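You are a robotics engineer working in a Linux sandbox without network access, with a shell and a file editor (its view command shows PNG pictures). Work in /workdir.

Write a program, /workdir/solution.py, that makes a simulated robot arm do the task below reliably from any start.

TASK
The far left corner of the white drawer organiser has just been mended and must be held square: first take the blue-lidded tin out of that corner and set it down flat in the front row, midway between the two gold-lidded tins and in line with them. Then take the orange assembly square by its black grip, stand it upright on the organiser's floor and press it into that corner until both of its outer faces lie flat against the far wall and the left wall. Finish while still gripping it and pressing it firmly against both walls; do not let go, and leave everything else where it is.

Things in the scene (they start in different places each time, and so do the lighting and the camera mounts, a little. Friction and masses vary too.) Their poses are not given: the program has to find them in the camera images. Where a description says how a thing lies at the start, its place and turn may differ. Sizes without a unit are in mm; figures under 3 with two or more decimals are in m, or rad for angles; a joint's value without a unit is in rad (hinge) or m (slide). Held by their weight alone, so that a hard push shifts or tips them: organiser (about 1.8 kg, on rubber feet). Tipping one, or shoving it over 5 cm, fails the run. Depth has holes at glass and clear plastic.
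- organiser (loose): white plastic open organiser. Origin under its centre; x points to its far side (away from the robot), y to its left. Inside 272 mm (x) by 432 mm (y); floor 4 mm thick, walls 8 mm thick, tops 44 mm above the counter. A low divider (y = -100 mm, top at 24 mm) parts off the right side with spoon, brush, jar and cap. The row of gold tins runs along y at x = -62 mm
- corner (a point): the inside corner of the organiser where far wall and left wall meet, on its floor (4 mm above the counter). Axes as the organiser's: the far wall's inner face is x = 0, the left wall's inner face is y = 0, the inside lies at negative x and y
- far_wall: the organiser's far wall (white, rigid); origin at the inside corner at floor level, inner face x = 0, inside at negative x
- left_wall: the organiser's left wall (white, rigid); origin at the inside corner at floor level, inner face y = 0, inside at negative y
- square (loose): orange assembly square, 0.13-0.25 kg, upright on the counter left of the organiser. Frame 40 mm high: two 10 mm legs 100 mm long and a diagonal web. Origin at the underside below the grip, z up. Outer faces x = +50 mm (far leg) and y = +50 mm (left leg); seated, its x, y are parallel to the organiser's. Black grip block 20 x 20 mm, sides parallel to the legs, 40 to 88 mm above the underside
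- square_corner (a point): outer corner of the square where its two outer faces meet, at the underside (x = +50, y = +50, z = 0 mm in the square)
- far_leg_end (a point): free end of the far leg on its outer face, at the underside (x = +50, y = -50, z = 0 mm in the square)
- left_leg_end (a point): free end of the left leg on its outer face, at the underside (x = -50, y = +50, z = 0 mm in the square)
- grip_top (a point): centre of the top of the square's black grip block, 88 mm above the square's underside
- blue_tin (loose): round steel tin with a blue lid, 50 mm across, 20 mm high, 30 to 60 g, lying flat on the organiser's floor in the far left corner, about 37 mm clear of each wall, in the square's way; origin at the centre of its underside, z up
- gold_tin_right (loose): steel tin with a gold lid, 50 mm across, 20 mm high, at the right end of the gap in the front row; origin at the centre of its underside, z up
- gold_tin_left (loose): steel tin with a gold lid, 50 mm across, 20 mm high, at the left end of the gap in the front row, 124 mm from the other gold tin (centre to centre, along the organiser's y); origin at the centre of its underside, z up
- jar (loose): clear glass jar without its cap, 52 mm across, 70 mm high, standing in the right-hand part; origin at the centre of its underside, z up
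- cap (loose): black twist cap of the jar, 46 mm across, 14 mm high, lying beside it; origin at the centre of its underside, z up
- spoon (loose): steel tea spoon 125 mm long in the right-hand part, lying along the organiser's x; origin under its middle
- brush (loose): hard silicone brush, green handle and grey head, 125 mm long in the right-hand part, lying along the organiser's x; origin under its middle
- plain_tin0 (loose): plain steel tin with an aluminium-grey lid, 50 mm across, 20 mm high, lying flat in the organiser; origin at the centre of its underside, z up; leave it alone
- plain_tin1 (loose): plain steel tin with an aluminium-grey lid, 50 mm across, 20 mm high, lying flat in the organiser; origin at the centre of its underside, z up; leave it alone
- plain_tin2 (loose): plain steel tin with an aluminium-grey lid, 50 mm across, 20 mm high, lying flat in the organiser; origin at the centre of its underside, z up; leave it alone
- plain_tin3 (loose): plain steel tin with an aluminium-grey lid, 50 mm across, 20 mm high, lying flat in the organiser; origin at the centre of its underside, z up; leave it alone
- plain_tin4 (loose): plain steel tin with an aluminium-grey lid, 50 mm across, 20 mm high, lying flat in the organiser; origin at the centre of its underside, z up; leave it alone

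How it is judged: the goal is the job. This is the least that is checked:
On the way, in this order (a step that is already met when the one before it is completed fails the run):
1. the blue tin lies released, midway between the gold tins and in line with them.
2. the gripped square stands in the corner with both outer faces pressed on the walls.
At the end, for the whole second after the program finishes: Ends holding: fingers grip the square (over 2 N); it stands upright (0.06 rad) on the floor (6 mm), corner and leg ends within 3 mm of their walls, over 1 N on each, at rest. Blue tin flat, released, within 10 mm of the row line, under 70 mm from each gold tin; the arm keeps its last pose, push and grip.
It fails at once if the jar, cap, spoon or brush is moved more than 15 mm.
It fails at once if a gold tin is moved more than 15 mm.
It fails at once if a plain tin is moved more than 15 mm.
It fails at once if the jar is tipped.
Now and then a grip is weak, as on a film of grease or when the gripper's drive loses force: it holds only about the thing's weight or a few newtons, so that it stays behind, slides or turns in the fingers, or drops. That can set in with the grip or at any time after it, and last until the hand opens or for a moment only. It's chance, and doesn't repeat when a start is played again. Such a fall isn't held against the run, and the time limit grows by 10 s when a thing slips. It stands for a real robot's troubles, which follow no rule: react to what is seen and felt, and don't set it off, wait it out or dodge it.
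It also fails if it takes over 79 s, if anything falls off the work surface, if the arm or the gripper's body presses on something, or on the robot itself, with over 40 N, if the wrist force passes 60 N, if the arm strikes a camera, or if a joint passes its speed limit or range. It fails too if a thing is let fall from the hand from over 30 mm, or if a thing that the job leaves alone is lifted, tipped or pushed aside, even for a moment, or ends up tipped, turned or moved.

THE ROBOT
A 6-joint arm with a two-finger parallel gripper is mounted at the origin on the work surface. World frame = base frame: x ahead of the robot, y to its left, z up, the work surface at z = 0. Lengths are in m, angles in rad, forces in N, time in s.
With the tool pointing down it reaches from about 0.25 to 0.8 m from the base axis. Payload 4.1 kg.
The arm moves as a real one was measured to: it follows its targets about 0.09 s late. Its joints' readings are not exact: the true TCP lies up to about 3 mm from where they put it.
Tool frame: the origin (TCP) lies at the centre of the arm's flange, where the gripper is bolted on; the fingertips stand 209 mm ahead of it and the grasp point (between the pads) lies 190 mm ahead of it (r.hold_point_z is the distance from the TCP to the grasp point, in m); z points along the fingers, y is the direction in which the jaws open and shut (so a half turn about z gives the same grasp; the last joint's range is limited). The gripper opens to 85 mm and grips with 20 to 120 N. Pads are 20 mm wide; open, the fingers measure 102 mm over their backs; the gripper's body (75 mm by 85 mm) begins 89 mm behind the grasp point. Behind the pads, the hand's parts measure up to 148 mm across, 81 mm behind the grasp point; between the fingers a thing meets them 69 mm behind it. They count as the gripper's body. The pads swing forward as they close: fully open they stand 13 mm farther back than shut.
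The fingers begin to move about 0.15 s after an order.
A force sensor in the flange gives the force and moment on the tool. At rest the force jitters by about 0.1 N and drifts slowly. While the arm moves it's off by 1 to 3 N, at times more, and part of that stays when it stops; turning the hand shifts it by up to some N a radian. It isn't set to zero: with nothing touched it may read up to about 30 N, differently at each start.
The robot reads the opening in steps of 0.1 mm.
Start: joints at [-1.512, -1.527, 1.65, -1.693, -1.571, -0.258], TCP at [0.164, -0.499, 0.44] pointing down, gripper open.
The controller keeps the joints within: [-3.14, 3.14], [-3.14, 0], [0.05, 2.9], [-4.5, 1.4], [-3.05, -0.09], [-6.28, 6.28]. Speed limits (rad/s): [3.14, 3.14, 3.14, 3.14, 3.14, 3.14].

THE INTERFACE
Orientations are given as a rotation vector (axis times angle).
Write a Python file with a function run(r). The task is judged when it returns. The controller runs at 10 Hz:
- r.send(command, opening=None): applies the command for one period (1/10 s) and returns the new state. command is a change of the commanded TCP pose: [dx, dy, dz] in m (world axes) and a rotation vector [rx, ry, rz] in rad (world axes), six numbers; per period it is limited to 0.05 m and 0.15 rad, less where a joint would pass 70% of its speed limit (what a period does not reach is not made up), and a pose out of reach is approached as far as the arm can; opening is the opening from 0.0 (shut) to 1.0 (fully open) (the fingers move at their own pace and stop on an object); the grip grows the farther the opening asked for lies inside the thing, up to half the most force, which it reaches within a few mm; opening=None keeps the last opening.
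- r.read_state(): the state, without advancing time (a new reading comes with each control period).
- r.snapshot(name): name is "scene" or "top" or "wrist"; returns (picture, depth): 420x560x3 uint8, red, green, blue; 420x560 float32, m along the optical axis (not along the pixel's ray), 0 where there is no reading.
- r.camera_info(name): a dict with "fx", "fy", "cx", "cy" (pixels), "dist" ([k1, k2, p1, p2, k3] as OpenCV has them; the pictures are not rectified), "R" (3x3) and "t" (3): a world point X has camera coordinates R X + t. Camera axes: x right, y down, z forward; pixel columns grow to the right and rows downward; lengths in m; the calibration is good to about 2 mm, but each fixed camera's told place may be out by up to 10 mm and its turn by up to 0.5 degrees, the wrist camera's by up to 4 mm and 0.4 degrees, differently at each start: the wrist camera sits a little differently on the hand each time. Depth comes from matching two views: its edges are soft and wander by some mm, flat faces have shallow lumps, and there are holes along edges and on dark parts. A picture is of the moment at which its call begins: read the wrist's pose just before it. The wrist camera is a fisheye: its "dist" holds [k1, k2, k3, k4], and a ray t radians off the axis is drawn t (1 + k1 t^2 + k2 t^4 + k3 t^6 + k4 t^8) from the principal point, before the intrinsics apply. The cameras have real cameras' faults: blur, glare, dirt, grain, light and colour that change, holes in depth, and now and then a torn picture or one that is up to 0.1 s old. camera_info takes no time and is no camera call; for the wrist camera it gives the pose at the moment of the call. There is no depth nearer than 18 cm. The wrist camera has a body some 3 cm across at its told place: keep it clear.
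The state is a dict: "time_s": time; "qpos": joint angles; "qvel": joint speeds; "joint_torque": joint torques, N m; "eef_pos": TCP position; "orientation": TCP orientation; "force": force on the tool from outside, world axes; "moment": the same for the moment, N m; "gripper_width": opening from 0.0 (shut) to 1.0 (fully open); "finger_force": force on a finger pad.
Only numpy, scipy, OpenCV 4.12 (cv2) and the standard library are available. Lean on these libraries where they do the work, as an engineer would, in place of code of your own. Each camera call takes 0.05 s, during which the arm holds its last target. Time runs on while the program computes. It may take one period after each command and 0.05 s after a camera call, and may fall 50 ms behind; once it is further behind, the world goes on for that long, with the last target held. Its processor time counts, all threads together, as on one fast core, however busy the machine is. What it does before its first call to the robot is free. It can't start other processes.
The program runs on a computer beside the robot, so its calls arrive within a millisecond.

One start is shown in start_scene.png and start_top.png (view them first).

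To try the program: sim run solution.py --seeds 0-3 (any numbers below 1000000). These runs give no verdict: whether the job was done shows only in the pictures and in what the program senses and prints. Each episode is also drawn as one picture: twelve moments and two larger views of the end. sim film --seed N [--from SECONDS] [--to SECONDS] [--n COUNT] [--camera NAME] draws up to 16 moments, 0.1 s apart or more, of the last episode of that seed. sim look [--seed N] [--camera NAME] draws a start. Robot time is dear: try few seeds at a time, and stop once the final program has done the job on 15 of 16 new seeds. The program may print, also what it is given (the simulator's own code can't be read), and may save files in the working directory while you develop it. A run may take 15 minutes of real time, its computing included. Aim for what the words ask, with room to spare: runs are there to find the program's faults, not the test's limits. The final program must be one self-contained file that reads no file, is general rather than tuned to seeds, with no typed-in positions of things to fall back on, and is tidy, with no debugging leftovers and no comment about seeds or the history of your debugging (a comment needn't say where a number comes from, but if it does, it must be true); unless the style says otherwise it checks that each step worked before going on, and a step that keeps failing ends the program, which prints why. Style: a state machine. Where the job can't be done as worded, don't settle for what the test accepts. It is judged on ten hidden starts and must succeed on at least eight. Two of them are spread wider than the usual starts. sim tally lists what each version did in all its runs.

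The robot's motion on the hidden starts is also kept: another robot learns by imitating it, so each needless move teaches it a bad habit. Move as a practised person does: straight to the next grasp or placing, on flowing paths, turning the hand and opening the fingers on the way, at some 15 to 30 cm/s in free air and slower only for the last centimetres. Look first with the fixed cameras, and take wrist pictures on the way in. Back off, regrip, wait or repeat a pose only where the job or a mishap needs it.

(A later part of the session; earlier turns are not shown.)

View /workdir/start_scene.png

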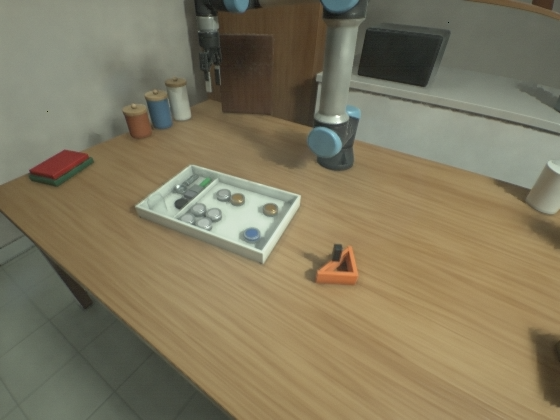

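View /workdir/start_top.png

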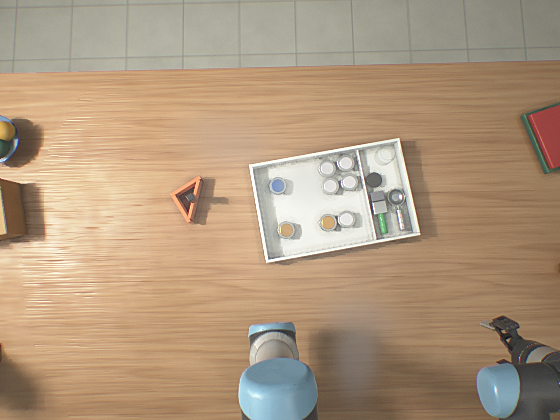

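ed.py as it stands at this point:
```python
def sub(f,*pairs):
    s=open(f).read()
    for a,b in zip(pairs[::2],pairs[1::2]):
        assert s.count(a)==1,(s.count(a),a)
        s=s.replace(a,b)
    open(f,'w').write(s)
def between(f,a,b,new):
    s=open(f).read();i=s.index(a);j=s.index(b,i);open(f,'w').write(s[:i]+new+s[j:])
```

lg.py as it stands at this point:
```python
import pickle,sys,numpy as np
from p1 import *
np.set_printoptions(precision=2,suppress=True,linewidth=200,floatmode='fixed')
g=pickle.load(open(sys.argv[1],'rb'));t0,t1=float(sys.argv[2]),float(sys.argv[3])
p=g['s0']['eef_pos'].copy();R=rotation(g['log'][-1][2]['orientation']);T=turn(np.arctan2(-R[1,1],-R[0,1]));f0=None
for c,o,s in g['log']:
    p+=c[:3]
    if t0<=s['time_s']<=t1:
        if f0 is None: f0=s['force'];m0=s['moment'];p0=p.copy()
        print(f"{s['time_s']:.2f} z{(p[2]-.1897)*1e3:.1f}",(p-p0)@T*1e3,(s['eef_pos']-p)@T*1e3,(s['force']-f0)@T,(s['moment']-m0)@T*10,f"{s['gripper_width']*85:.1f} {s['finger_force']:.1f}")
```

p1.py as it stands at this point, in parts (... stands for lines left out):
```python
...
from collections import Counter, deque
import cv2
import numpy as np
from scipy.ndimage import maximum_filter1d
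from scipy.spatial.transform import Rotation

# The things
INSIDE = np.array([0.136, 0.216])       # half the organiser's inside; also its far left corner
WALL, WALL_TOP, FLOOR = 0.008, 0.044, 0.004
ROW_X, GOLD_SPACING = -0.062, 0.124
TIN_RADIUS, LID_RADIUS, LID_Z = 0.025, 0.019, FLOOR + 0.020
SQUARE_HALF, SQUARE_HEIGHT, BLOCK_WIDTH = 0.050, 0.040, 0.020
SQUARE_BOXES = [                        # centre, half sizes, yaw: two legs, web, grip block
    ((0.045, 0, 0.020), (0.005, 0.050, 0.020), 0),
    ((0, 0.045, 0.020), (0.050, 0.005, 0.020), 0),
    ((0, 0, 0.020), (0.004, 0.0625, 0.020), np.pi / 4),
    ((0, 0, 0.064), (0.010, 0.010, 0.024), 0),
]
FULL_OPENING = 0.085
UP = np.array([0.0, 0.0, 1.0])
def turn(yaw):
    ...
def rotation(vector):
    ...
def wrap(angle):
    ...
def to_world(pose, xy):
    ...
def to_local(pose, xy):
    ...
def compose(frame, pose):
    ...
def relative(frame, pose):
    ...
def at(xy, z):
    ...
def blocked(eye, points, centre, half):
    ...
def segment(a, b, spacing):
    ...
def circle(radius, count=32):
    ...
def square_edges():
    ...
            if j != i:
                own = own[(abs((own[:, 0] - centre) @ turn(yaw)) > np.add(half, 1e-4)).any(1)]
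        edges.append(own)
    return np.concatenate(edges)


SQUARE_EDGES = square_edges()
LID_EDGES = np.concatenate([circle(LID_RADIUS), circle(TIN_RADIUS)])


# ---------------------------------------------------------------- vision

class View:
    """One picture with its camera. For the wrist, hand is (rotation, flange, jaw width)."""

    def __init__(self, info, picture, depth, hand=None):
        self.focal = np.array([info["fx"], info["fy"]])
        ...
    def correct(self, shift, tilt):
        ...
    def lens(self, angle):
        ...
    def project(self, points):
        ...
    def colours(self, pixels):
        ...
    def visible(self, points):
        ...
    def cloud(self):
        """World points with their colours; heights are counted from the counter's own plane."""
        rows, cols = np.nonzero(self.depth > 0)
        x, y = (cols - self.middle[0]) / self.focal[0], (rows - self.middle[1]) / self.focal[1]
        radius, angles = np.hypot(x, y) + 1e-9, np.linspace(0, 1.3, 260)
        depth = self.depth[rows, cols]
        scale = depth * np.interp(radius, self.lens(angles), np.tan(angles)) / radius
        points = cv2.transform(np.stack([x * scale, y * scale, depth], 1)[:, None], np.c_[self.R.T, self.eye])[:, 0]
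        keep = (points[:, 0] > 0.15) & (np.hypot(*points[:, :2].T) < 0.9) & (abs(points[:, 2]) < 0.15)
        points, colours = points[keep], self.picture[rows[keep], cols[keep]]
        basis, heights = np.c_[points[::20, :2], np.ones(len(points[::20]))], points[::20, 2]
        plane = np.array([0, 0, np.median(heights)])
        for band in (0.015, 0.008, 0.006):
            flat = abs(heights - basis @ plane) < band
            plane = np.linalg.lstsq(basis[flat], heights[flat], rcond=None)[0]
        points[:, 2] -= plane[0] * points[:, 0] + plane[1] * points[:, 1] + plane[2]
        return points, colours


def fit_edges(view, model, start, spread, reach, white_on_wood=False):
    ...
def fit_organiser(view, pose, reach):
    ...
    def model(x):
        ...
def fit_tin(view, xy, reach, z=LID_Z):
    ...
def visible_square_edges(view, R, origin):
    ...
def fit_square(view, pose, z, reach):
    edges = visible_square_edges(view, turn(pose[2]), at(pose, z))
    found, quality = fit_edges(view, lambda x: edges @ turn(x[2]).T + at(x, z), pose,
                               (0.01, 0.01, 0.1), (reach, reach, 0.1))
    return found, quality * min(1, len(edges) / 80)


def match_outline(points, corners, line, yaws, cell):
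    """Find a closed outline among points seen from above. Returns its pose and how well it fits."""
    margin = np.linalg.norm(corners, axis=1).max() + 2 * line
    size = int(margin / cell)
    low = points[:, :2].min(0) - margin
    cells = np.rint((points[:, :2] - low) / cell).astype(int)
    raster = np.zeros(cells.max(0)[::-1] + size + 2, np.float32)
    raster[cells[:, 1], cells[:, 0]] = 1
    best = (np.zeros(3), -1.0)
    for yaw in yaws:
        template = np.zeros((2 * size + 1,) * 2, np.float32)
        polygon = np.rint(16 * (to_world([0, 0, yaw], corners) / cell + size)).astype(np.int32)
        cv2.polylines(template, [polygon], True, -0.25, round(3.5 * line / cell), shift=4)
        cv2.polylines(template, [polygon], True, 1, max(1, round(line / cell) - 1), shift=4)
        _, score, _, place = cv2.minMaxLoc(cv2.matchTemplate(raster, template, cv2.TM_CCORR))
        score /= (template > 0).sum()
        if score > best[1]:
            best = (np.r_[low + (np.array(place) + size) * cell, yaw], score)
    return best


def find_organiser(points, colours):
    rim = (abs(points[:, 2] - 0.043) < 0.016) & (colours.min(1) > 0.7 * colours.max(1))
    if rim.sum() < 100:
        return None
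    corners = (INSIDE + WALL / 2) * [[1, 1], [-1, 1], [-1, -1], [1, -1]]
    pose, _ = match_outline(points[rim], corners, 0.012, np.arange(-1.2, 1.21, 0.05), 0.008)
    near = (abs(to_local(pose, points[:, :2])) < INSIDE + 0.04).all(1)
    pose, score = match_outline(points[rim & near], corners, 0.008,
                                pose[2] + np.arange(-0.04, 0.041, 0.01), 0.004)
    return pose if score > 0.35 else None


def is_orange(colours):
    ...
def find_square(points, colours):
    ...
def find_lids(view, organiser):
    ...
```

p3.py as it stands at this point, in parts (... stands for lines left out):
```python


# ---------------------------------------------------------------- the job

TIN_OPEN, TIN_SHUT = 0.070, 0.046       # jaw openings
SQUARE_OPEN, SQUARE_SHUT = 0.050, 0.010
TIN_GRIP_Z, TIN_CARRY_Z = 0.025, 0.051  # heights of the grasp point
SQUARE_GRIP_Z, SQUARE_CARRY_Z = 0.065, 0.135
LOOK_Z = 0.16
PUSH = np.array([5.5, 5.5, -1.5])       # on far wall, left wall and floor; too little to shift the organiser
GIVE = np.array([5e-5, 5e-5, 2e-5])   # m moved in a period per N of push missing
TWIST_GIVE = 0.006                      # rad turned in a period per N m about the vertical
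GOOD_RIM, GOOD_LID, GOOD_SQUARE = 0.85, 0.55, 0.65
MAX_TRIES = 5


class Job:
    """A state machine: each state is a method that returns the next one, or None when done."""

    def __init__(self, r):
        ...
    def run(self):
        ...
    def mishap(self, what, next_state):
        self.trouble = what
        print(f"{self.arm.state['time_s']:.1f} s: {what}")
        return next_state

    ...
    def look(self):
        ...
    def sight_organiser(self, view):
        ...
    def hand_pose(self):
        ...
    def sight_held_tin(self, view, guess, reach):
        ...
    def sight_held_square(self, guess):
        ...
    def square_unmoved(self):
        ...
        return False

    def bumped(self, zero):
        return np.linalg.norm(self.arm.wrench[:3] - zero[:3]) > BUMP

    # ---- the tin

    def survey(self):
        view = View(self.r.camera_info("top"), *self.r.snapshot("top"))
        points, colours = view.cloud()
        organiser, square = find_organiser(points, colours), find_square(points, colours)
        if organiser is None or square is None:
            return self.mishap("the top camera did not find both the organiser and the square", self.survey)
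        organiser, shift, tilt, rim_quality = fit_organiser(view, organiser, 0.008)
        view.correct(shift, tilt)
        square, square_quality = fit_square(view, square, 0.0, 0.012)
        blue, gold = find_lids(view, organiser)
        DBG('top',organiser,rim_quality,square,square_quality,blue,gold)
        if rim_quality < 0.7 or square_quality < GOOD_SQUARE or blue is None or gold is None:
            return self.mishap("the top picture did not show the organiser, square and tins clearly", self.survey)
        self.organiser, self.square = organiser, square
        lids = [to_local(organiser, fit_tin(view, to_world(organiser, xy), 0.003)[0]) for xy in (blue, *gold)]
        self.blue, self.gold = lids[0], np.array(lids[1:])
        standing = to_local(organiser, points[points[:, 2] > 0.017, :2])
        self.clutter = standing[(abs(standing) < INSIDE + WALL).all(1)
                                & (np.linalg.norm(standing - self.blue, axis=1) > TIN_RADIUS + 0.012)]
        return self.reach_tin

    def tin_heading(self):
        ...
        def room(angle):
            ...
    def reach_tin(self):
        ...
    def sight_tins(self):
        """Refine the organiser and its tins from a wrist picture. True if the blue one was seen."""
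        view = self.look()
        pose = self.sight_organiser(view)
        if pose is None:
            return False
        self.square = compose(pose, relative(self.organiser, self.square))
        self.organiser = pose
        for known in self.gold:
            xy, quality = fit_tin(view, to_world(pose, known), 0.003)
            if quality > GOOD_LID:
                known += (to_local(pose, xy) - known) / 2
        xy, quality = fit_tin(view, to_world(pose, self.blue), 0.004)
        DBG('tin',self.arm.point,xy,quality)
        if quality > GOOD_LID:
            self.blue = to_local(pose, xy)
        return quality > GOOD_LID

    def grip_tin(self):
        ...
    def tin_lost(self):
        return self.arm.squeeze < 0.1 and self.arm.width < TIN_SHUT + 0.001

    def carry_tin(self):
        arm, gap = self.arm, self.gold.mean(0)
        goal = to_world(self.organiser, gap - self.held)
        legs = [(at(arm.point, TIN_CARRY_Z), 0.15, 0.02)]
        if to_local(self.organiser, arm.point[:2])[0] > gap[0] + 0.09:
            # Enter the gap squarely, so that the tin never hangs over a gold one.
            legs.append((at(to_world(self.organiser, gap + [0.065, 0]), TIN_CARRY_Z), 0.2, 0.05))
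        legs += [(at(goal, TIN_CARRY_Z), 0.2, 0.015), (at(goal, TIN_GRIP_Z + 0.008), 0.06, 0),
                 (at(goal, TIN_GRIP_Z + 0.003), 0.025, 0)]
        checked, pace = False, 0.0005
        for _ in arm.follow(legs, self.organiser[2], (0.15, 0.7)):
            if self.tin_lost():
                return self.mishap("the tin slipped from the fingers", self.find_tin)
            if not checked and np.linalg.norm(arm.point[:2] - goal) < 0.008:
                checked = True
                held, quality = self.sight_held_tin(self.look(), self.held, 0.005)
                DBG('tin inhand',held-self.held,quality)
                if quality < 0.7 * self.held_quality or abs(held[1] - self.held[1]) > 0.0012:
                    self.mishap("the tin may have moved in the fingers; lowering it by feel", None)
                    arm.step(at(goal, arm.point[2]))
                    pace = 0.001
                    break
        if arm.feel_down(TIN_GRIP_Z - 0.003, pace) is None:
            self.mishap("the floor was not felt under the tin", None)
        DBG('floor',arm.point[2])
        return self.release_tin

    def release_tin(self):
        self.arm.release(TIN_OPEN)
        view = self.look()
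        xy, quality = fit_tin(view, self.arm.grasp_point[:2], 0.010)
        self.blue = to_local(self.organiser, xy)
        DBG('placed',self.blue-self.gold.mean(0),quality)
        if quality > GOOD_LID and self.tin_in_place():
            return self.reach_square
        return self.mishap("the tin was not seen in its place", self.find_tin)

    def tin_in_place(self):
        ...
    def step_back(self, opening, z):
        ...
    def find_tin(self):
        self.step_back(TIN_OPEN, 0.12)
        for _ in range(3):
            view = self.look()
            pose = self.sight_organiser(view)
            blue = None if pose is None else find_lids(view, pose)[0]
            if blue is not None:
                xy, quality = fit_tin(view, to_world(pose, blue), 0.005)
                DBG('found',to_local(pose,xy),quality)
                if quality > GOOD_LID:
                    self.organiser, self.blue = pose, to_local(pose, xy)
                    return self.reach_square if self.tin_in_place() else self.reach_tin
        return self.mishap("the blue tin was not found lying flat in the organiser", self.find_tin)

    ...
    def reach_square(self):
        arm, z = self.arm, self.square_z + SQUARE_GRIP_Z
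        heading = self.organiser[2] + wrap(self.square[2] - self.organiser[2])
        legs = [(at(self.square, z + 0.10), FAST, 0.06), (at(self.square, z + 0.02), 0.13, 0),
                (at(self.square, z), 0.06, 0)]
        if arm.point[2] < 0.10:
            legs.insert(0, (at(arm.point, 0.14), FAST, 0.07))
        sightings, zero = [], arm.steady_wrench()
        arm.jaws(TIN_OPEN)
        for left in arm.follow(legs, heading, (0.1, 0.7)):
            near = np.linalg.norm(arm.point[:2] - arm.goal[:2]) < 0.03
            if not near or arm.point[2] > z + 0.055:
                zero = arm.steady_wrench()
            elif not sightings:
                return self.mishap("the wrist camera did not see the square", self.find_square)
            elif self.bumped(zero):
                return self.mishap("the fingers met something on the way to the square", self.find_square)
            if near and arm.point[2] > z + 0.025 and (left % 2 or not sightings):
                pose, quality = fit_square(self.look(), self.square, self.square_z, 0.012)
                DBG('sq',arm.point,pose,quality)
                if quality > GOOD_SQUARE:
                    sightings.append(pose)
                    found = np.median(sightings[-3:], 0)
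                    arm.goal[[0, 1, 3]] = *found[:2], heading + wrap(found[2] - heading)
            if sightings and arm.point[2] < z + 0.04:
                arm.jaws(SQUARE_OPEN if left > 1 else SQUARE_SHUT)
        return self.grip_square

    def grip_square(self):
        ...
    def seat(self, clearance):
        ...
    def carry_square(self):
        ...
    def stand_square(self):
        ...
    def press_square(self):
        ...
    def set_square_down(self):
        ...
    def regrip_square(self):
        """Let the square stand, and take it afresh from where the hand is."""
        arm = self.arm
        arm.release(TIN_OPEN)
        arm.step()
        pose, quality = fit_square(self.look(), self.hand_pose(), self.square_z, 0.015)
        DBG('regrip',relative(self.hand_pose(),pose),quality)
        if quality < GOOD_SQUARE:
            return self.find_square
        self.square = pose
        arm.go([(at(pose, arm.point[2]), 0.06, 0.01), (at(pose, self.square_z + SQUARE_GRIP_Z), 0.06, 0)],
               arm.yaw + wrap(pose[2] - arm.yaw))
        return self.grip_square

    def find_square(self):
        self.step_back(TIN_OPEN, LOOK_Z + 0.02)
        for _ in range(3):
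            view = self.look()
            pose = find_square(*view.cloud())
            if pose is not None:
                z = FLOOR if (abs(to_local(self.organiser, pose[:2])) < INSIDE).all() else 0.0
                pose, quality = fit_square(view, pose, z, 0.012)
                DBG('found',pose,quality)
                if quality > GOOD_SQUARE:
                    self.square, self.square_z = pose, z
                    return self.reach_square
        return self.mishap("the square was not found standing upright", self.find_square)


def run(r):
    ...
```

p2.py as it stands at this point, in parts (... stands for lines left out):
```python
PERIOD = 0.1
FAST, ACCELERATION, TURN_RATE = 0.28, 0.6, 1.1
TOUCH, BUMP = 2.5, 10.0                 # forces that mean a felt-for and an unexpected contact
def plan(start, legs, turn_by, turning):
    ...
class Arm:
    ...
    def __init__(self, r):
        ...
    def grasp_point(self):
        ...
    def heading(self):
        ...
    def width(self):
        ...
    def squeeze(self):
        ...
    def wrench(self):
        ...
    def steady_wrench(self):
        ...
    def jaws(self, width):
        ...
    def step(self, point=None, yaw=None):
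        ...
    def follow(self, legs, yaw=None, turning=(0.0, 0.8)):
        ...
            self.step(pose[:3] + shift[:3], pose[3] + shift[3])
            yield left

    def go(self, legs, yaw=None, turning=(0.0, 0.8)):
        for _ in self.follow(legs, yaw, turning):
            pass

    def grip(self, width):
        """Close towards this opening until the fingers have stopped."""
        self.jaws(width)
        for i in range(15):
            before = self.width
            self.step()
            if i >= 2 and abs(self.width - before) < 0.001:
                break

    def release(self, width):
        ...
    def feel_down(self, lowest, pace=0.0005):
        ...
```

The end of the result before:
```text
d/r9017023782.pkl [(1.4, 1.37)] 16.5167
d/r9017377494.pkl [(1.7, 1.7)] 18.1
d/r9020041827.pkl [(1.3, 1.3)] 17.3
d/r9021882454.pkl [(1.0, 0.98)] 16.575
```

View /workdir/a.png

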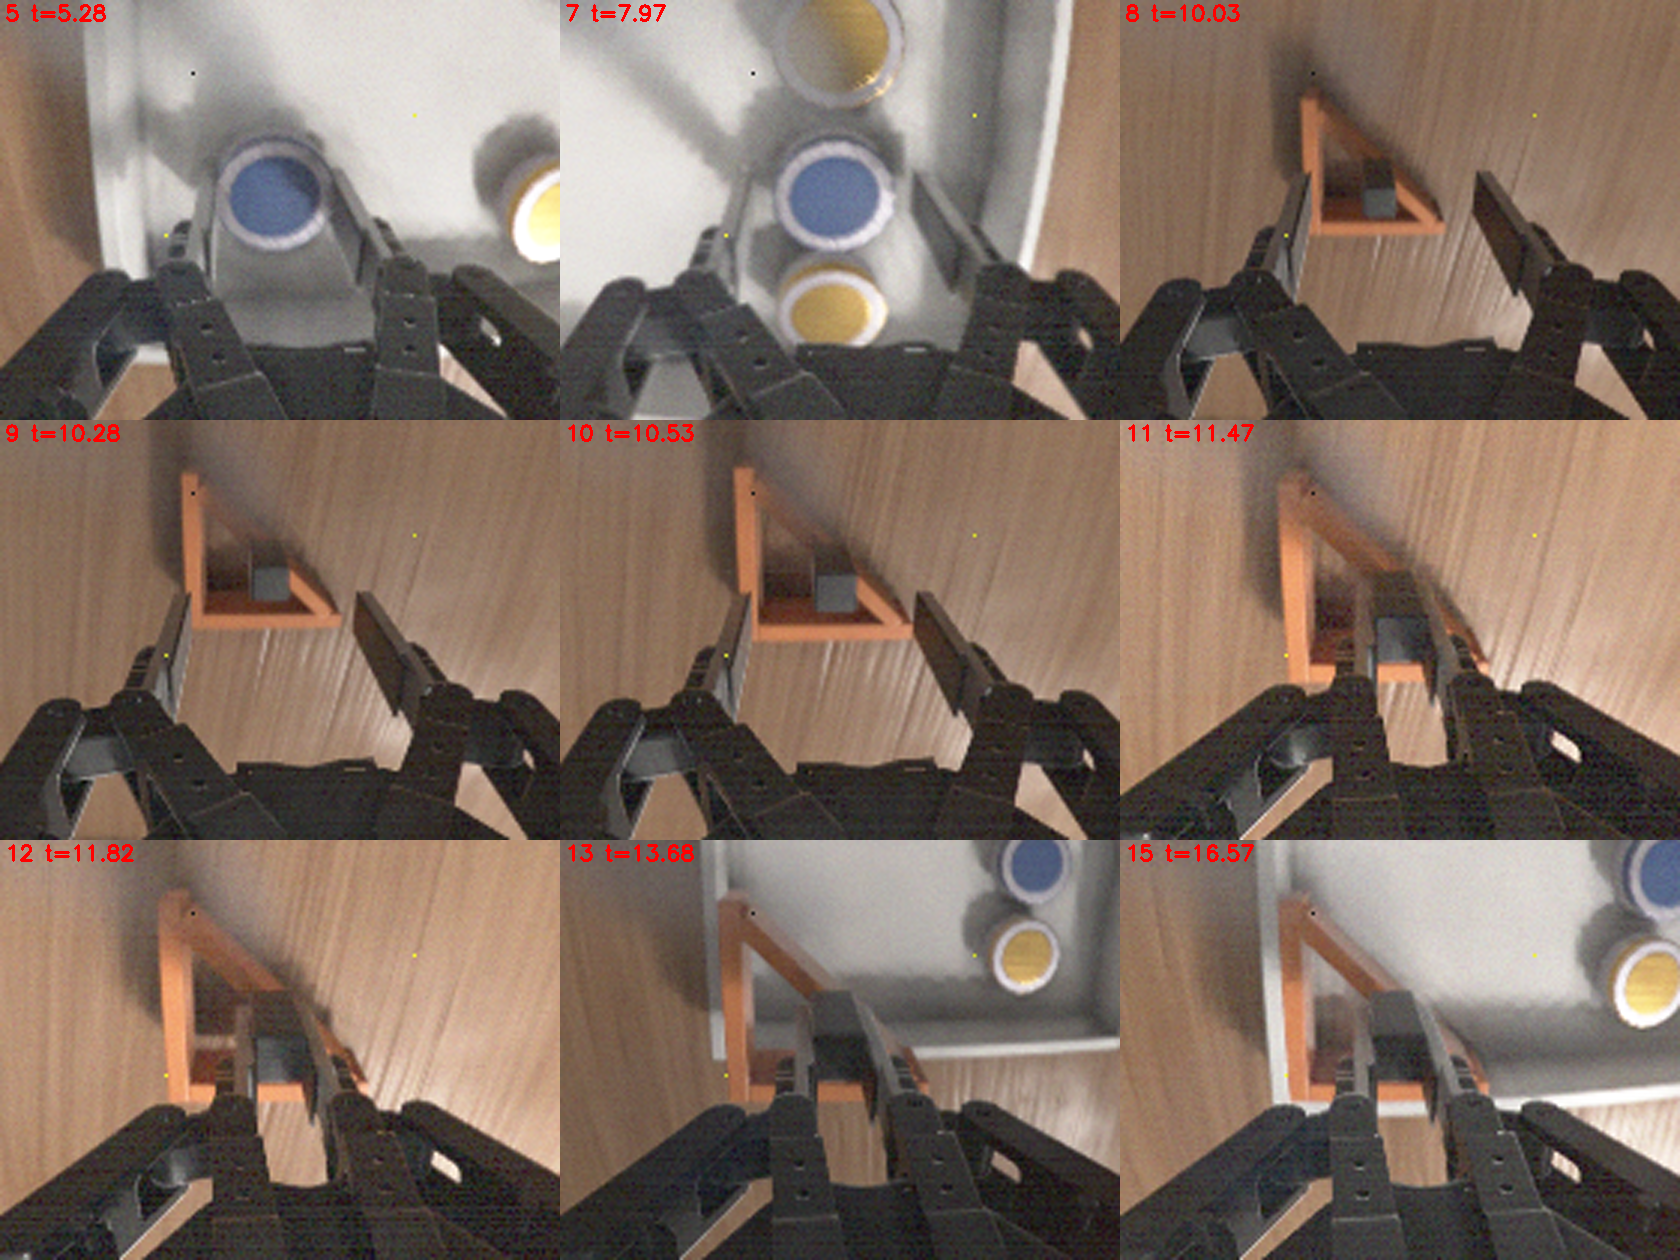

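```bash
cd /workdir; cat > t3.py <<'E'
import pickle,time,sys,resource
from p1 import *
cv2.setNumThreads(1)
g=pickle.load(open('d/r9021882454.pkl','rb'));n,ci,s,im,d=g['pics'][0]
for k in range(2):
    T=[]
    def m(n): T.append((n,time.process_time(),resource.getrusage(0).ru_minflt))
    m('');v=View(ci,im,d);m('view');P,C=v.cloud();m('cloud');o=find_organiser(P,C);m('org');sq=find_square(P,C);m('sq');fit_organiser(v,o,.008);m('fo');fit_square(v,sq,0,.012);m('fs');find_lids(v,o);m('lids')
    print([(b[0],round(b[1]-a[1],3),b[2]-a[2]) for a,b in zip(T,T[1:])],len(P))
E
python3 t3.py;  OPENBLAS_NUM_THREADS=1 python3 t3.py
```

```text
[('view', 0.006, 1398), ('cloud', 0.643, 5598), ('org', 0.148, 54), ('sq', 0.05, 3), ('fo', 0.011, 15), ('fs', 0.01, 0), ('lids', 0.011, 4)] 110489
[('view', 0.005, 0), ('cloud', 0.038, 3360), ('org', 0.126, 0), ('sq', 0.053, 0), ('fo', 0.009, 0), ('fs', 0.008, 0), ('lids', 0.01, 0)] 110489
[('view', 0.005, 1398), ('cloud', 0.249, 5085), ('org', 0.132, 54), ('sq', 0.049, 3), ('fo', 0.008, 16), ('fs', 0.007, 0), ('lids', 0.013, 4)] 110489
[('view', 0.003, 0), ('cloud', 0.036, 2849), ('org', 0.124, 0), ('sq', 0.046, 0), ('fo', 0.008, 0), ('fs', 0.008, 0), ('lids', 0.01, 0)] 110489
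```

```bash
cd /workdir; python3 - <<'E'
from ed import *
between('p1.py',"        rows, cols = np.nonzero(self.depth > 0)","        basis, heights",'''        angles, points, colours = np.linspace(0, 1.3, 260), [], []
        for top in range(0, len(self.depth), 20):       # in strips, which is quicker than all at once
            rows, cols = np.nonzero(self.depth[top:top + 20] > 0)
            rows += top
            x, y = (cols - self.middle[0]) / self.focal[0], (rows - self.middle[1]) / self.focal[1]
            radius, depth = np.hypot(x, y) + 1e-9, self.depth[rows, cols]
            scale = depth * np.interp(radius, self.lens(angles), np.tan(angles)) / radius
            strip = np.stack([x * scale, y * scale, depth], 1) @ self.R + self.eye
            keep = (strip[:, 0] > 0.15) & (np.hypot(*strip[:, :2].T) < 0.9) & (abs(strip[:, 2]) < 0.15)
            points.append(strip[keep].astype(np.float32))
            colours.append(self.picture[rows[keep], cols[keep]].astype(np.uint8))
        points, colours = np.concatenate(points), np.concatenate(colours)
''')
sub('p3.py',"0.85, 0.55, 0.65","0.85, 0.55, 0.5","arm.goal[:2]) < 0.03\n","arm.goal[:2]) < 0.012\n",
"if not near or arm.point[2] > z + 0.055:","if not near or arm.point[2] > z + 0.045:",
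'''        arm.release(TIN_OPEN)
        arm.step()
        pose''','''        if arm.point[2] > self.square_z + SQUARE_GRIP_Z + 0.025:
            return self.find_square
        arm.release(TIN_OPEN)
        arm.step()
        pose''',"        if quality < GOOD_SQUARE:\n            return self.find_square","        if quality < GOOD_SQUARE + 0.1:\n            return self.find_square")
E
python3 t3.py
cat > emu.py <<'E'


# development only: imitate a failing grip by opening the fingers for a moment
import os
_cases={CASES}
_oldsend=_Rec.send
def _send(s,c,o=None):
    if not hasattr(s,'case'):
        for k in range(len(_cases)):
            try: os.close(os.open(f'/workdir/lock/{k}',os.O_CREAT|os.O_EXCL));break
            except FileExistsError: pass
        s.case=_cases[k];s.n=0;s.k=0;print('CASE',s.case)
    what,after,dur,w=s.case
    if s.log:
        st=s.log[-1][2];wd=st['gripper_width']*85
        if s.n or (st['finger_force']>15 and (wd>40)==(what=='tin')): s.n+=1
    if after<s.n<=after+dur: o=w/85
    s.last=o
    return _oldsend(s,c,o)
_Rec.send=_send
E
cat > emu.sh <<'E'
rm -rf lock; mkdir lock; (cat p1.py p2.py p3.py rec.py; sed "s/{CASES}/[$1]/" emu.py) > dev_emu.py; sim run dev_emu.py --seeds $2 | grep -v -e '  press \[' -e ' rim ' -e ' tin \[' -e ' top \['
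E
bash emu.sh "('tin',6,2,52),('tin',13,2,52),('sq',4,2,21),('sq',20,2,24)" 8-11
```

```text
[('view', 0.005, 1398), ('cloud', 0.035, 1518), ('org', 0.139, 484), ('sq', 0.059, 4), ('fo', 0.01, 15), ('fs', 0.009, 0), ('lids', 0.01, 4)] 110489
[('view', 0.004, 515), ('cloud', 0.03, 216), ('org', 0.115, 216), ('sq', 0.055, 0), ('fo', 0.008, 0), ('fs', 0.008, 0), ('lids', 0.01, 0)] 110489
seed 8: stopped at 6.97 s: the force at the wrist passed 60 N (6.97 s, 0.56 s of it while the program computed)
  peaks (forces smoothed over 0.04 s; joint_speed as a share of its limit): {'wrist_N': 60.32, 'joint_speed': 0.25}
  printed:
    CASE ('tin', 13, 2, 52)
    held [0.0028 0.0002] 0.8929 -0.0004 1.0 [ 0.     -0.     -0.0001  0.0006 -0.0005  0.    ] 0.0468 39.2223
    tin inhand [-0.0001  0.0001] 0.8571
    /workdir/d/r9112512506.pkl
seed 9: ran (22.31 s, 0.41 s of it while the program computed)
  peaks (forces smoothed over 0.04 s; joint_speed as a share of its limit): {'wrist_N': 25.71, 'joint_speed': 0.23}
  printed:
    CASE ('sq', 4, 2, 21)
    held [0.0001 0.0002] 0.8214 -0.0003 1.0 [ 0.     -0.     -0.      0.0001 -0.0035  0.    ] 0.0468 39.1978
    tin inhand [-0.0005 -0.    ] 0.6786
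    floor 0.025
    placed [-0.0005  0.0003] 0.9
    sq [0.5547 0.2712 0.1365] [0.5546 0.2777 0.1346] 0.8545
    sq [0.5549 0.2761 0.1213] [0.5543 0.2777 0.1374] 0.8318
    sq [0.5546 0.2777 0.0948] [0.5543 0.278  0.1335] 0.8824
    sq held [-0.0002  0.0005 -0.0036] 0.9167 0.0177 61.2702
    inhand [-0.0001 -0.0001  0.0016] 0.8857 0.9167
    11.7 s: the grip on the square gave way
    found [0.5267 0.2678 0.1815] 0.9
    sq [0.5329 0.2768 0.1534] [0.5267 0.2677 0.1784] 0.7734
    sq [0.5272 0.2685 0.121 ] [0.5267 0.2676 0.1764] 0.7635
    sq [0.5267 0.2677 0.0946] [0.5265 0.268  0.1728] 0.9
    sq held [-0.0002  0.0005 -0.006 ] 0.9259 0.0177 61.1541
    inhand [-0.0001 -0.0002  0.0015] 0.8679 0.9259
    inhand [-0.0002 -0.0003  0.0055] 0.8868 0.9259
    inhand [-0.0001 -0.0008  0.0082] 0.8396 0.9259
    floor 0.0695
    inhand [-0.0001 -0.0008  0.0065] 0.8095 0.9259
    Done: the tin is in the row and the square is held in the corner.
    /workdir/d/r9145155131.pkl
seed 10: ran (21.35 s, 0.15 s of it while the program computed)
  peaks (forces smoothed over 0.04 s; joint_speed as a share of its limit): {'wrist_N': 11.51, 'joint_speed': 0.3}
  printed:
    CASE ('tin', 6, 2, 52)
    held [0.0039 0.0006] 0.8929 -0.0002 1.0 [-0.     -0.     -0.0037 -0.0015 -0.0011  0.    ] 0.0468 39.2019
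    5.8 s: the tin slipped from the fingers
    found [0.0313 0.1188] 0.9206
    held [-0.0002  0.0005] 0.9286 -0.0 1.0 [-0.      0.0039 -0.0034 -0.0025 -0.0022  0.    ] 0.0468 39.2079
    tin inhand [-0.0003 -0.0001] 0.8571
    floor 0.025
    placed [0.0001 0.0002] 0.8667
    sq [0.5606 0.3006 0.1378] [0.56   0.3076 0.2204] 0.8402
    sq [0.5609 0.3058 0.1225] [0.5599 0.3074 0.2204] 0.8599
    sq [0.5603 0.3075 0.0955] [0.5596 0.3076 0.2227] 0.8595
    sq held [ 0.0001  0.0001 -0.007 ] 0.934 0.0176 61.0845
    inhand [-0.0002 -0.0003  0.0079] 0.9434 0.934
    inhand [-0.0001 -0.0006  0.0055] 0.9057 0.934
    inhand [-0.0004 -0.0006  0.0098] 0.9245 0.934
    floor 0.069
    inhand [-0.0002 -0.0006  0.0059] 0.934 0.934
    Done: the tin is in the row and the square is held in the corner.
    /workdir/d/r9149966285.pkl
seed 11: ran (2.38 s, 0.82 s of it while the program computed)
  peaks (forces smoothed over 0.04 s; joint_speed as a share of its limit): {'wrist_N': 0.03, 'joint_speed': 0.0}
  printed:
    0.0 s: the top camera did not find both the organiser and the square
    0.0 s: the top camera did not find both the organiser and the square
    0.0 s: the top picture did not show the organiser, square and tins clearly
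    0.0 s: the top camera did not find both the organiser and the square
    0.0 s: the top camera did not find both the organiser and the square
    Giving up: survey was tried 5 times; last, the top camera did not find both the organiser and the square.
    /workdir/d/r9102599608.pkl
seed 8 drawn, picture: /workdir/pics/film_18_8.png
seed 9 drawn, picture: /workdir/pics/film_18_9.png
seed 10 drawn, picture: /workdir/pics/film_18_10.png
4 run
```

```bash
cd /workdir; python3 lg.py d/r9112512506.pkl 5.8 7.2 | cut -c1-140; cat > t4.py <<'E'
import pickle,sys
from p1 import *
g=pickle.load(open(sys.argv[1],'rb'));T=[]
for n,ci,s,im,d in g['pics'][:3]:
    v=View(ci,im,d);P,C=v.cloud();o=find_organiser(P,C);sq=find_square(P,C);print(o,sq)
    z=np.zeros((420,560),np.uint8);uv=np.rint(v.project(P)).astype(int).clip(0,[559,419]);z[uv[:,1],uv[:,0]]=np.clip((P[:,2]+.02)/.11*255,0,255)
    T.append(np.vstack([im[60:330,:,::-1],cv2.applyColorMap(z,cv2.COLORMAP_TURBO)[60:330]]))
cv2.imwrite('a.png',cv2.resize(np.hstack(T[:2]),None,fx=1.8,fy=1.8))
E
python3 t4.py d/r9102599608.pkl
```

View /workdir/a.png

```text
5.86 z51.0 [0.00 0.00 0.00] [ 9.29 11.89 -0.06] [0.00 0.00 0.00] [0.00 0.00 0.00] 46.8 38.9
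5.96 z51.0 [-11.93 -15.45   0.00] [ 9.87 12.57 -0.00] [-0.30  0.03 -0.65] [-0.35  0.46  0.08] 46.8 38.9
6.06 z51.0 [-24.64 -30.26   0.00] [10.48 12.13  0.01] [-0.98 -0.90 -0.64] [-0.66  0.59  0.04] 46.8 38.9
6.16 z51.0 [-39.35 -43.05   0.00] [11.99 10.58  0.01] [-0.04  0.10 -0.09] [-0.73  0.21 -0.02] 46.8 38.9
6.26 z51.0 [-56.37 -52.28   0.00] [13.83  7.78  0.03] [-0.65  0.20  0.29] [-1.07  0.21  0.21] 46.8 38.9
6.36 z51.0 [-73.82 -55.80   0.00] [14.36  3.34  0.05] [ 0.33 -0.24 -0.98] [-1.21  0.65  0.07] 46.8 38.9
6.46 z51.0 [-90.23 -55.88   0.00] [13.66  0.33  0.06] [-0.22 -0.35 -0.59] [-0.95  0.67 -0.07] 46.8 38.9
6.56 z49.5 [-101.03  -55.91   -1.50] [ 9.54 -0.01  1.13] [-0.84  0.16 -0.77] [-0.65  1.24  0.05] 46.8 38.9
6.71 z43.9 [-106.58  -55.92   -7.08] [ 4.36 -0.02  4.19] [ 0.06 -0.31  0.57] [-0.73  0.28  0.11] 52.0 0.0
6.81 z36.4 [-108.05  -55.93  -14.61] [1.69 0.00 6.05] [-1.76 -0.46  0.09] [-0.59  1.02  0.07] 52.0 0.0
6.91 z32.4 [-108.05  -55.93  -18.64] [ 1.25 -0.09  5.55] [ 4.50  8.54 52.50] [ 26.41 -29.40   2.62] 46.9 25.7
[ 0.50162174 -0.10016291 -0.19      ] None
[ 0.50043502 -0.10048134 -0.18      ] None
[ 0.50198661 -0.09823694 -0.19      ] [ 0.5302859   0.34314488 -0.17159265]
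```

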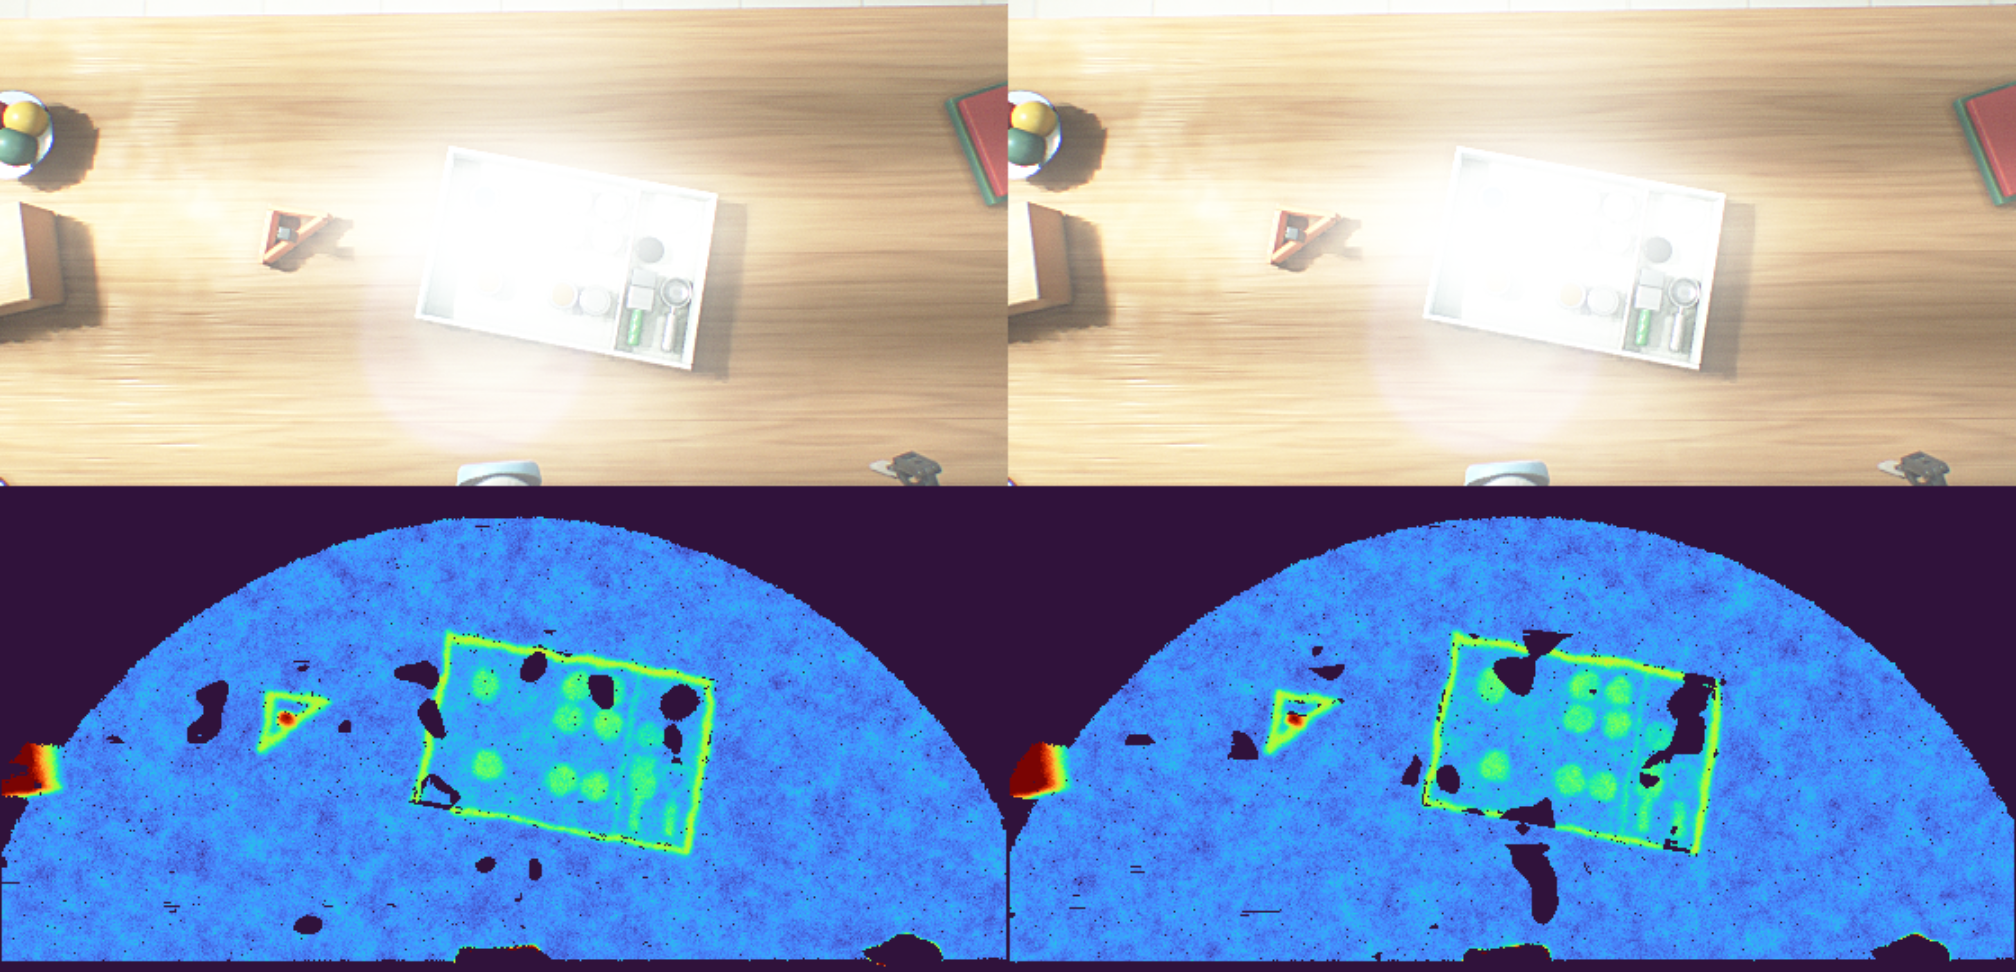

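```bash
cd /workdir; python3 - <<'E'
from ed import *
s=open('p1.py').read();s=s[:s.index("def find_organiser(")]+'''def find_organiser(points):
    rim = points[abs(points[:, 2] - WALL_TOP) < 0.015]
    corners = (INSIDE + WALL / 2) * [[1, 1], [-1, 1], [-1, -1], [1, -1]]
    pose, _ = match_outline(rim, corners, 0.012, np.arange(-1.2, 1.21, 0.05), 0.008)
    near = (abs(to_local(pose, rim[:, :2])) < INSIDE + 0.04).all(1)
    pose, score = match_outline(rim[near], corners, 0.008, pose[2] + np.arange(-0.04, 0.041, 0.01), 0.004)
    DBG('find org',score)
    return pose if score > 0.3 else None


def find_square(points, organiser):
    """The square's pose from the heights of its frame, anywhere but on the organiser's walls."""
    points = points[(abs(points[:, 2] - 0.043) < 0.013) & (np.hypot(*points[:, :2].T) < 0.82)]
    local = to_local(organiser, points[:, :2])
    walls = abs((abs(local) - INSIDE - WALL / 2).max(1)) < 0.006
    frame = points[~walls & (local[:, 1] > 0)]
    corners = 0.045 * np.array([[1, 1], [-1, 1], [1, -1]])
    pose, _ = match_outline(frame, corners, 0.012, np.arange(-np.pi, np.pi, 0.15), 0.006)
    near = np.linalg.norm(frame[:, :2] - pose[:2], axis=1) < 0.1
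    pose, score = match_outline(frame[near], corners, 0.010, pose[2] + np.arange(-0.15, 0.16, 0.03), 0.003)
    DBG('find sq',score)
    return pose if score > 0.3 else None


def find_tins(points, organiser):
    """The tin in the far left corner and the pair with the gap in the front row, from their heights.

    Returns their centres in the organiser's frame, or None.
    """
    local = to_local(organiser, points[:, :2])
    inside = (abs(local) < INSIDE - 0.006).all(1)
    bins = [np.append(axis, axis[-1] + CELL) - CELL / 2 for axis in (FLOOR_GRID[:, 0, 0], FLOOR_GRID[0, :, 1])]
    raised, seen = (disc_mean(np.histogram2d(*local[chosen].T, bins)[0], TIN_RADIUS)
                    for chosen in (inside & (points[:, 2] > 0.013), inside))
    cover = raised / (0.7 * seen + 0.3 * np.median(seen) + 1e-9)
    grid, gap = FLOOR_GRID, round(GOLD_SPACING / CELL)
    corner = cover * (grid > INSIDE - 0.11).all(2)
    pair = (cover[:, :-gap] + cover[:, gap:] - cover[:, gap // 2:-gap // 2]) / 2
    pair *= (abs(grid[:, :-gap, 0] - ROW_X) < 0.008) & (grid[:, :-gap, 1] > DIVIDER_Y + TIN_RADIUS)
    DBG('find tins',corner.max(),pair.max())
    if min(corner.max(), pair.max()) < 0.55:
        return None
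    right = grid[:, :-gap].reshape(-1, 2)[pair.argmax()]
    return np.array([grid.reshape(-1, 2)[corner.argmax()], right, right + [0, GOLD_SPACING]])


def find_blue_lid(view, organiser):
    """The bluest lid-sized spot, in the organiser's frame, or None."""
    grid = np.dstack([to_world(organiser, FLOOR_GRID), np.full(FLOOR_GRID.shape[:2], LID_Z)])
    colours = view.colours(view.project(grid))
    blueness = disc_mean((colours[..., 2] - colours[..., 0]) / (colours.sum(2) + 30), LID_RADIUS)
    return FLOOR_GRID.reshape(-1, 2)[blueness.argmax()] if blueness.max() > np.median(blueness) + 0.03 else None


def disc_mean(image, radius):
    disc = cv2.getStructuringElement(cv2.MORPH_ELLIPSE, (2 * int(radius / CELL) + 1,) * 2)
    return cv2.filter2D(image, -1, disc / disc.sum(), borderType=cv2.BORDER_CONSTANT)
'''
open('p1.py','w').write(s)
sub('p1.py',"LID_EDGES = np.concatenate([circle(LID_RADIUS), circle(TIN_RADIUS)])\n",
'''LID_EDGES = np.concatenate([circle(LID_RADIUS), circle(TIN_RADIUS)])
CELL = 0.002
FLOOR_GRID = np.stack(np.meshgrid(*(np.arange(-half, half, CELL) for half in INSIDE), indexing="ij"), -1)
''',"ROW_X, GOLD_SPACING = -0.062, 0.124","DIVIDER_Y, ROW_X, GOLD_SPACING = -0.100, -0.062, 0.124",
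"World points with their colours; heights are counted","The depth picture as world points, with heights counted",
"angles, points, colours = np.linspace(0, 1.3, 260), [], []","angles, points = np.linspace(0, 1.3, 260), []",
"            colours.append(self.picture[rows[keep], cols[keep]].astype(np.uint8))\n","",
"points, colours = np.concatenate(points), np.concatenate(colours)","points = np.concatenate(points)","return points, colours","return points",
"True, -0.25,","True, -0.35,",
'''    margin = np.linalg.norm(corners''','''    if len(points) < 30:
        return np.zeros(3), 0.0
    margin = np.linalg.norm(corners''')
between('p3.py',"    def survey(","        standing =",'''    def survey(self):
        """Find everything by its shape in the top camera's depth, which glare spoils least."""
        view = View(self.r.camera_info("top"), *self.r.snapshot("top"))
        points = view.cloud()
        organiser = find_organiser(points)
        if organiser is None:
            return self.mishap("the top camera did not find the organiser", self.survey)
        square, tins = find_square(points, organiser), find_tins(points, organiser)
        if square is None or tins is None:
            return self.mishap("the top camera did not find the square and the tins", self.survey)
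        self.organiser, self.square = organiser, square
        self.blue, self.gold = tins[0], tins[1:]
''')
sub('p3.py',"0.070, 0.046 ","0.070, 0.048 ","0.85, 0.55, 0.5","0.75, 0.55, 0.5",
'''        for known in self.gold:
            xy, quality = fit_tin(view, to_world(pose, known), 0.003)
            if quality > GOOD_LID:
                known += (to_local(pose, xy) - known) / 2
        xy, quality = fit_tin(view, to_world(pose, self.blue), 0.004)
''','''        for known in self.gold:
            xy, quality = fit_tin(view, to_world(pose, known), 0.008)
            DBG('gold',known,to_local(pose,xy),quality)
            if quality > GOOD_LID:
                known[:] = to_local(pose, xy)
        xy, quality = fit_tin(view, to_world(pose, self.blue), 0.010)
''',"find_lids(view, pose)[0]","find_blue_lid(view, pose)","find_square(*view.cloud())","find_square(view.cloud(), self.organiser)",
"TIN_SHUT + 0.001","TIN_SHUT + 0.0007",
'''        print(f"{self.arm.state['time_s']:.1f} s: {what}")
''','''        print(f"{self.arm.state['time_s']:.1f} s: {what}")
        self.arm.stop_descent()
''',
'''        checked, pace = False, 0.0005
''','''        checked, pace, zero = False, 0.0005, None
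''','''            if not checked and np''','''            if checked and (arm.squeeze < 5 or self.bumped(zero)):
                self.mishap("the tin's grip or descent went wrong; lowering it by feel", None)
                pace = 0.001
                break
            if not checked and np''',"                checked = True\n","                checked, zero = True, arm.steady_wrench()\n")
sub('p2.py',"    def grip(self",'''    def stop_descent(self):
        """Take back the part of a downward command that the arm has not yet followed."""
        if self.grasp_point[2] > self.point[2] + 0.001:
            self.step(at(self.point, self.grasp_point[2]))

    def grip(self''')
E
cat > t5.py <<'E'
import pickle,glob,time
import p1
from p1 import *
np.set_printoptions(precision=4,suppress=True,linewidth=200)
S=[];p1.DBG=lambda *a:S.extend(round(float(x),2) for x in a[1:])
for f in sorted(glob.glob('d/r*.pkl')):
  g=pickle.load(open(f,'rb'))
  for n,ci,s,im,d in g['pics']:
    if n!='top': continue
    S.clear();v=View(ci,im,d);P=v.cloud();o=find_organiser(P);sq=find_square(P,o);T=find_tins(P,o)
    o2,sh,ti,q=fit_organiser(v,o,.008);v.correct(sh,ti);s2,q2=fit_square(v,sq,0,.012)
    print(f[-10:],S,o,o2-o,'sq',relative(o,sq),relative(o2,s2)-relative(o,sq),round(q2,2),None if T is None else (1e3*np.array([to_local(o2,fit_tin(v,to_world(o2,t),.008)[0])-t for t in T])).ravel().round())
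E
python3 t5.py
```

```text
Traceback (most recent call last):
  File "/workdir/t5.py", line 10, in <module>
    S.clear();v=View(ci,im,d);P=v.cloud();o=find_organiser(P);sq=find_square(P,o);T=find_tins(P,o)
                                                                 ~~~~~~~~~~~^^^^^
  File "/workdir/p1.py", line 309, in find_square
    local = to_local(organiser, points[:, :2])
  File "/workdir/p1.py", line 50, in to_local
    return (np.asarray(xy) - pose[:2]) @ turn(pose[2])[:2, :2]
                             ~~~~^^^^
TypeError: 'NoneType' object is not subscriptable
```

```bash
cd /workdir; python3 - <<'E'
from ed import *
between('p1.py',"def match_outline(","def find_organiser(",'''def match_outline(points, corners, yaws, cell):
    """Find a closed, thin outline among points seen from above.

    Returns its pose and a score: the share of it that has points, less the share of its flanks that has.
    """
    if len(points) < 30:
        return np.zeros(3), 0.0
    size = int((np.linalg.norm(corners, axis=1).max() + 0.025) / cell)
    low = points[:, :2].min(0) - size * cell
    cells = np.rint((points[:, :2] - low) / cell).astype(int)
    raster = np.zeros(cells.max(0)[::-1] + size + 2, np.float32)
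    raster[cells[:, 1], cells[:, 0]] = 1
    best = (np.zeros(3), -1.0)
    for yaw in yaws:
        line = np.ones((2 * size + 1,) * 2, np.uint8)
        polygon = np.rint(16 * (to_world([0, 0, yaw], corners) / cell + size)).astype(np.int32)
        cv2.polylines(line, [polygon], True, 0, shift=4)
        distance = cv2.distanceTransform(line, cv2.DIST_L2, 3) * cell
        core, flanks = distance < 0.005, (distance > 0.009) & (distance < 0.02)
        template = (core / core.sum() - flanks / flanks.sum()).astype(np.float32)
        _, score, _, place = cv2.minMaxLoc(cv2.matchTemplate(raster, template, cv2.TM_CCORR))
        if score > best[1]:
            best = (np.r_[low + (np.array(place) + size) * cell, yaw], score)
    return best


''')
sub('p1.py',"corners, 0.012, np.arange(-1.2","corners, np.arange(-1.2","corners, 0.008, pose","corners, pose","corners, 0.012, np.arange(-np","corners, np.arange(-np","corners, 0.010, pose","corners, pose","0.03), 0.003)","0.03), 0.0033)")
E
python3 t5.py
```

```text
901148.pkl [0.65, 0.54, 0.96, 1.0] [0.4846 0.0501 0.23  ] [ 0.0006  0.0011 -0.0049] sq [ 0.1016  0.3445 -0.3416] [-0.0015  0.0054 -0.0289] 0.9 [-4. -1. -2. -2. -2. -2.]
234827.pkl [0.6, 0.49, 0.99, 0.99] [ 0.472  -0.2022 -0.2   ] [-0.0027  0.0029 -0.0058] sq [-0.1574  0.4466 -0.1216] [ 0.0019 -0.0021  0.0118] 0.9 [ 0. -1.  4. -2.  4. -2.]
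598750.pkl [0.61, 0.47, 0.99, 0.95] [ 0.5481 -0.0398  0.04  ] [-0.0009  0.0001  0.0013] sq [-0.0218  0.3166 -0.3316] [0.0043 0.0002 0.0364] 0.93 [ 0. -1. -0.  1. -0.  1.]
054034.pkl [0.65, 0.54, 0.96, 1.0] [0.4846 0.0501 0.23  ] [ 0.0006  0.0011 -0.0049] sq [ 0.1016  0.3445 -0.3416] [-0.0015  0.0054 -0.0289] 0.9 [-4. -1. -2. -2. -2. -2.]
670414.pkl [0.63, 0.6, 0.95, 0.98] [ 0.5454 -0.1393 -0.22  ] [0.0018 0.0012 0.0022] sq [-0.2503  0.4265  0.1684] [0.0017 0.002  0.0052] 0.9 [ 1. -2.  3. -1.  3. -0.]
023782.pkl [0.58, 0.58, 0.97, 1.01] [ 0.4944 -0.0756 -0.12  ] [-0.0001  0.0008  0.0059] sq [-0.0353  0.3523 -0.4116] [ 0.002  -0.0013  0.0025] 0.89 [ 0. -3. -0.  0. -0. -0.]
377494.pkl [0.63, 0.6, 0.95, 0.98] [ 0.5454 -0.1393 -0.22  ] [0.0018 0.0012 0.0022] sq [-0.2503  0.4265  0.1684] [0.0017 0.002  0.0052] 0.9 [ 1. -2.  3. -1.  3. -0.]
041827.pkl [0.69, 0.55, 0.99, 0.97] [ 0.5371 -0.133  -0.13  ] [-0.0001 -0.0005 -0.0029] sq [-0.1296  0.4221  0.1684] [ 0.0008  0.0043 -0.0207] 0.91 [-3. -3. -3.  2. -3.  2.]
882454.pkl [0.62, 0.61, 0.96, 0.93] [ 0.5321 -0.113  -0.06  ] [-0.0005  0.0016  0.0021] sq [-0.0941  0.4635  0.2484] [-0.0012  0.0003 -0.0121] 0.86 [-2. -3. -2. -1. -2. -1.]
599608.pkl [0.6, 0.6, 0.93, 1.01] [ 0.5013 -0.0998 -0.18  ] [-0.0017 -0.0001 -0.01  ] sq [-0.0519  0.4449  0.0384] [-0.0009  0.0011 -0.0028] 0.8 [-0.  2. -1. -1. -0. -1.]
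599608.pkl [0.55, 0.66, 0.97, 0.99] [ 0.5014 -0.0997 -0.18  ] [-0.0017 -0.0002 -0.0099] sq [-0.0512  0.4434  0.0384] [-0.0017  0.0027 -0.0032] 0.82 [-0.  0.  0. -7.  2. -1.]
599608.pkl [0.54, 0.55, 0.97, 0.89] [ 0.4988 -0.1    -0.19  ] [ 0.0009 -0.0007  0.0005] sq [-0.054   0.4456  0.0484] [ 0.0018  0.0008 -0.0119] 0.87 [-1.  0.  0. -8. -0. -0.]
599608.pkl [0.59, 0.57, 0.41, 1.04] [ 0.5014 -0.0982 -0.18  ] [-0.0018 -0.0016 -0.0098] sq [-0.0515  0.4435  0.0384] [-0.0013  0.0026 -0.0014] 0.82 None
599608.pkl [0.47, 0.58, 0.99, 1.02] [ 0.5014 -0.0999 -0.18  ] [-0.0017 -0.0006 -0.009 ] sq [-0.052   0.4444  0.0384] [-0.0001  0.0022 -0.0021] 0.88 [-1.  2.  1. -6. -0.  0.]
512506.pkl [0.61, 0.52, 0.96, 0.96] [ 0.5185 -0.0288  0.14  ] [ 0.002  -0.0001  0.0005] sq [-0.02    0.3539 -0.4616] [-0.0008  0.0009  0.0144] 0.89 [-3.  1. -4.  1. -4.  1.]
155131.pkl [0.57, 0.54, 1.0, 0.94] [ 0.605 -0.09   0.14 ] [ 0.0009  0.0008 -0.0058] sq [ 0.0117  0.3724 -0.0116] [-0.0019  0.0023  0.0206] 0.91 [-4.  1. -8. -5. -3. -1.]
966285.pkl [0.66, 0.54, 0.96, 0.91] [ 0.5222 -0.0491 -0.18  ] [-0.0009 -0.0009 -0.0004] sq [-0.0284  0.358   0.3984] [ 0.0025 -0.0001  0.0071] 0.91 [-3. -1. -4. -3. -4. -3.]
```

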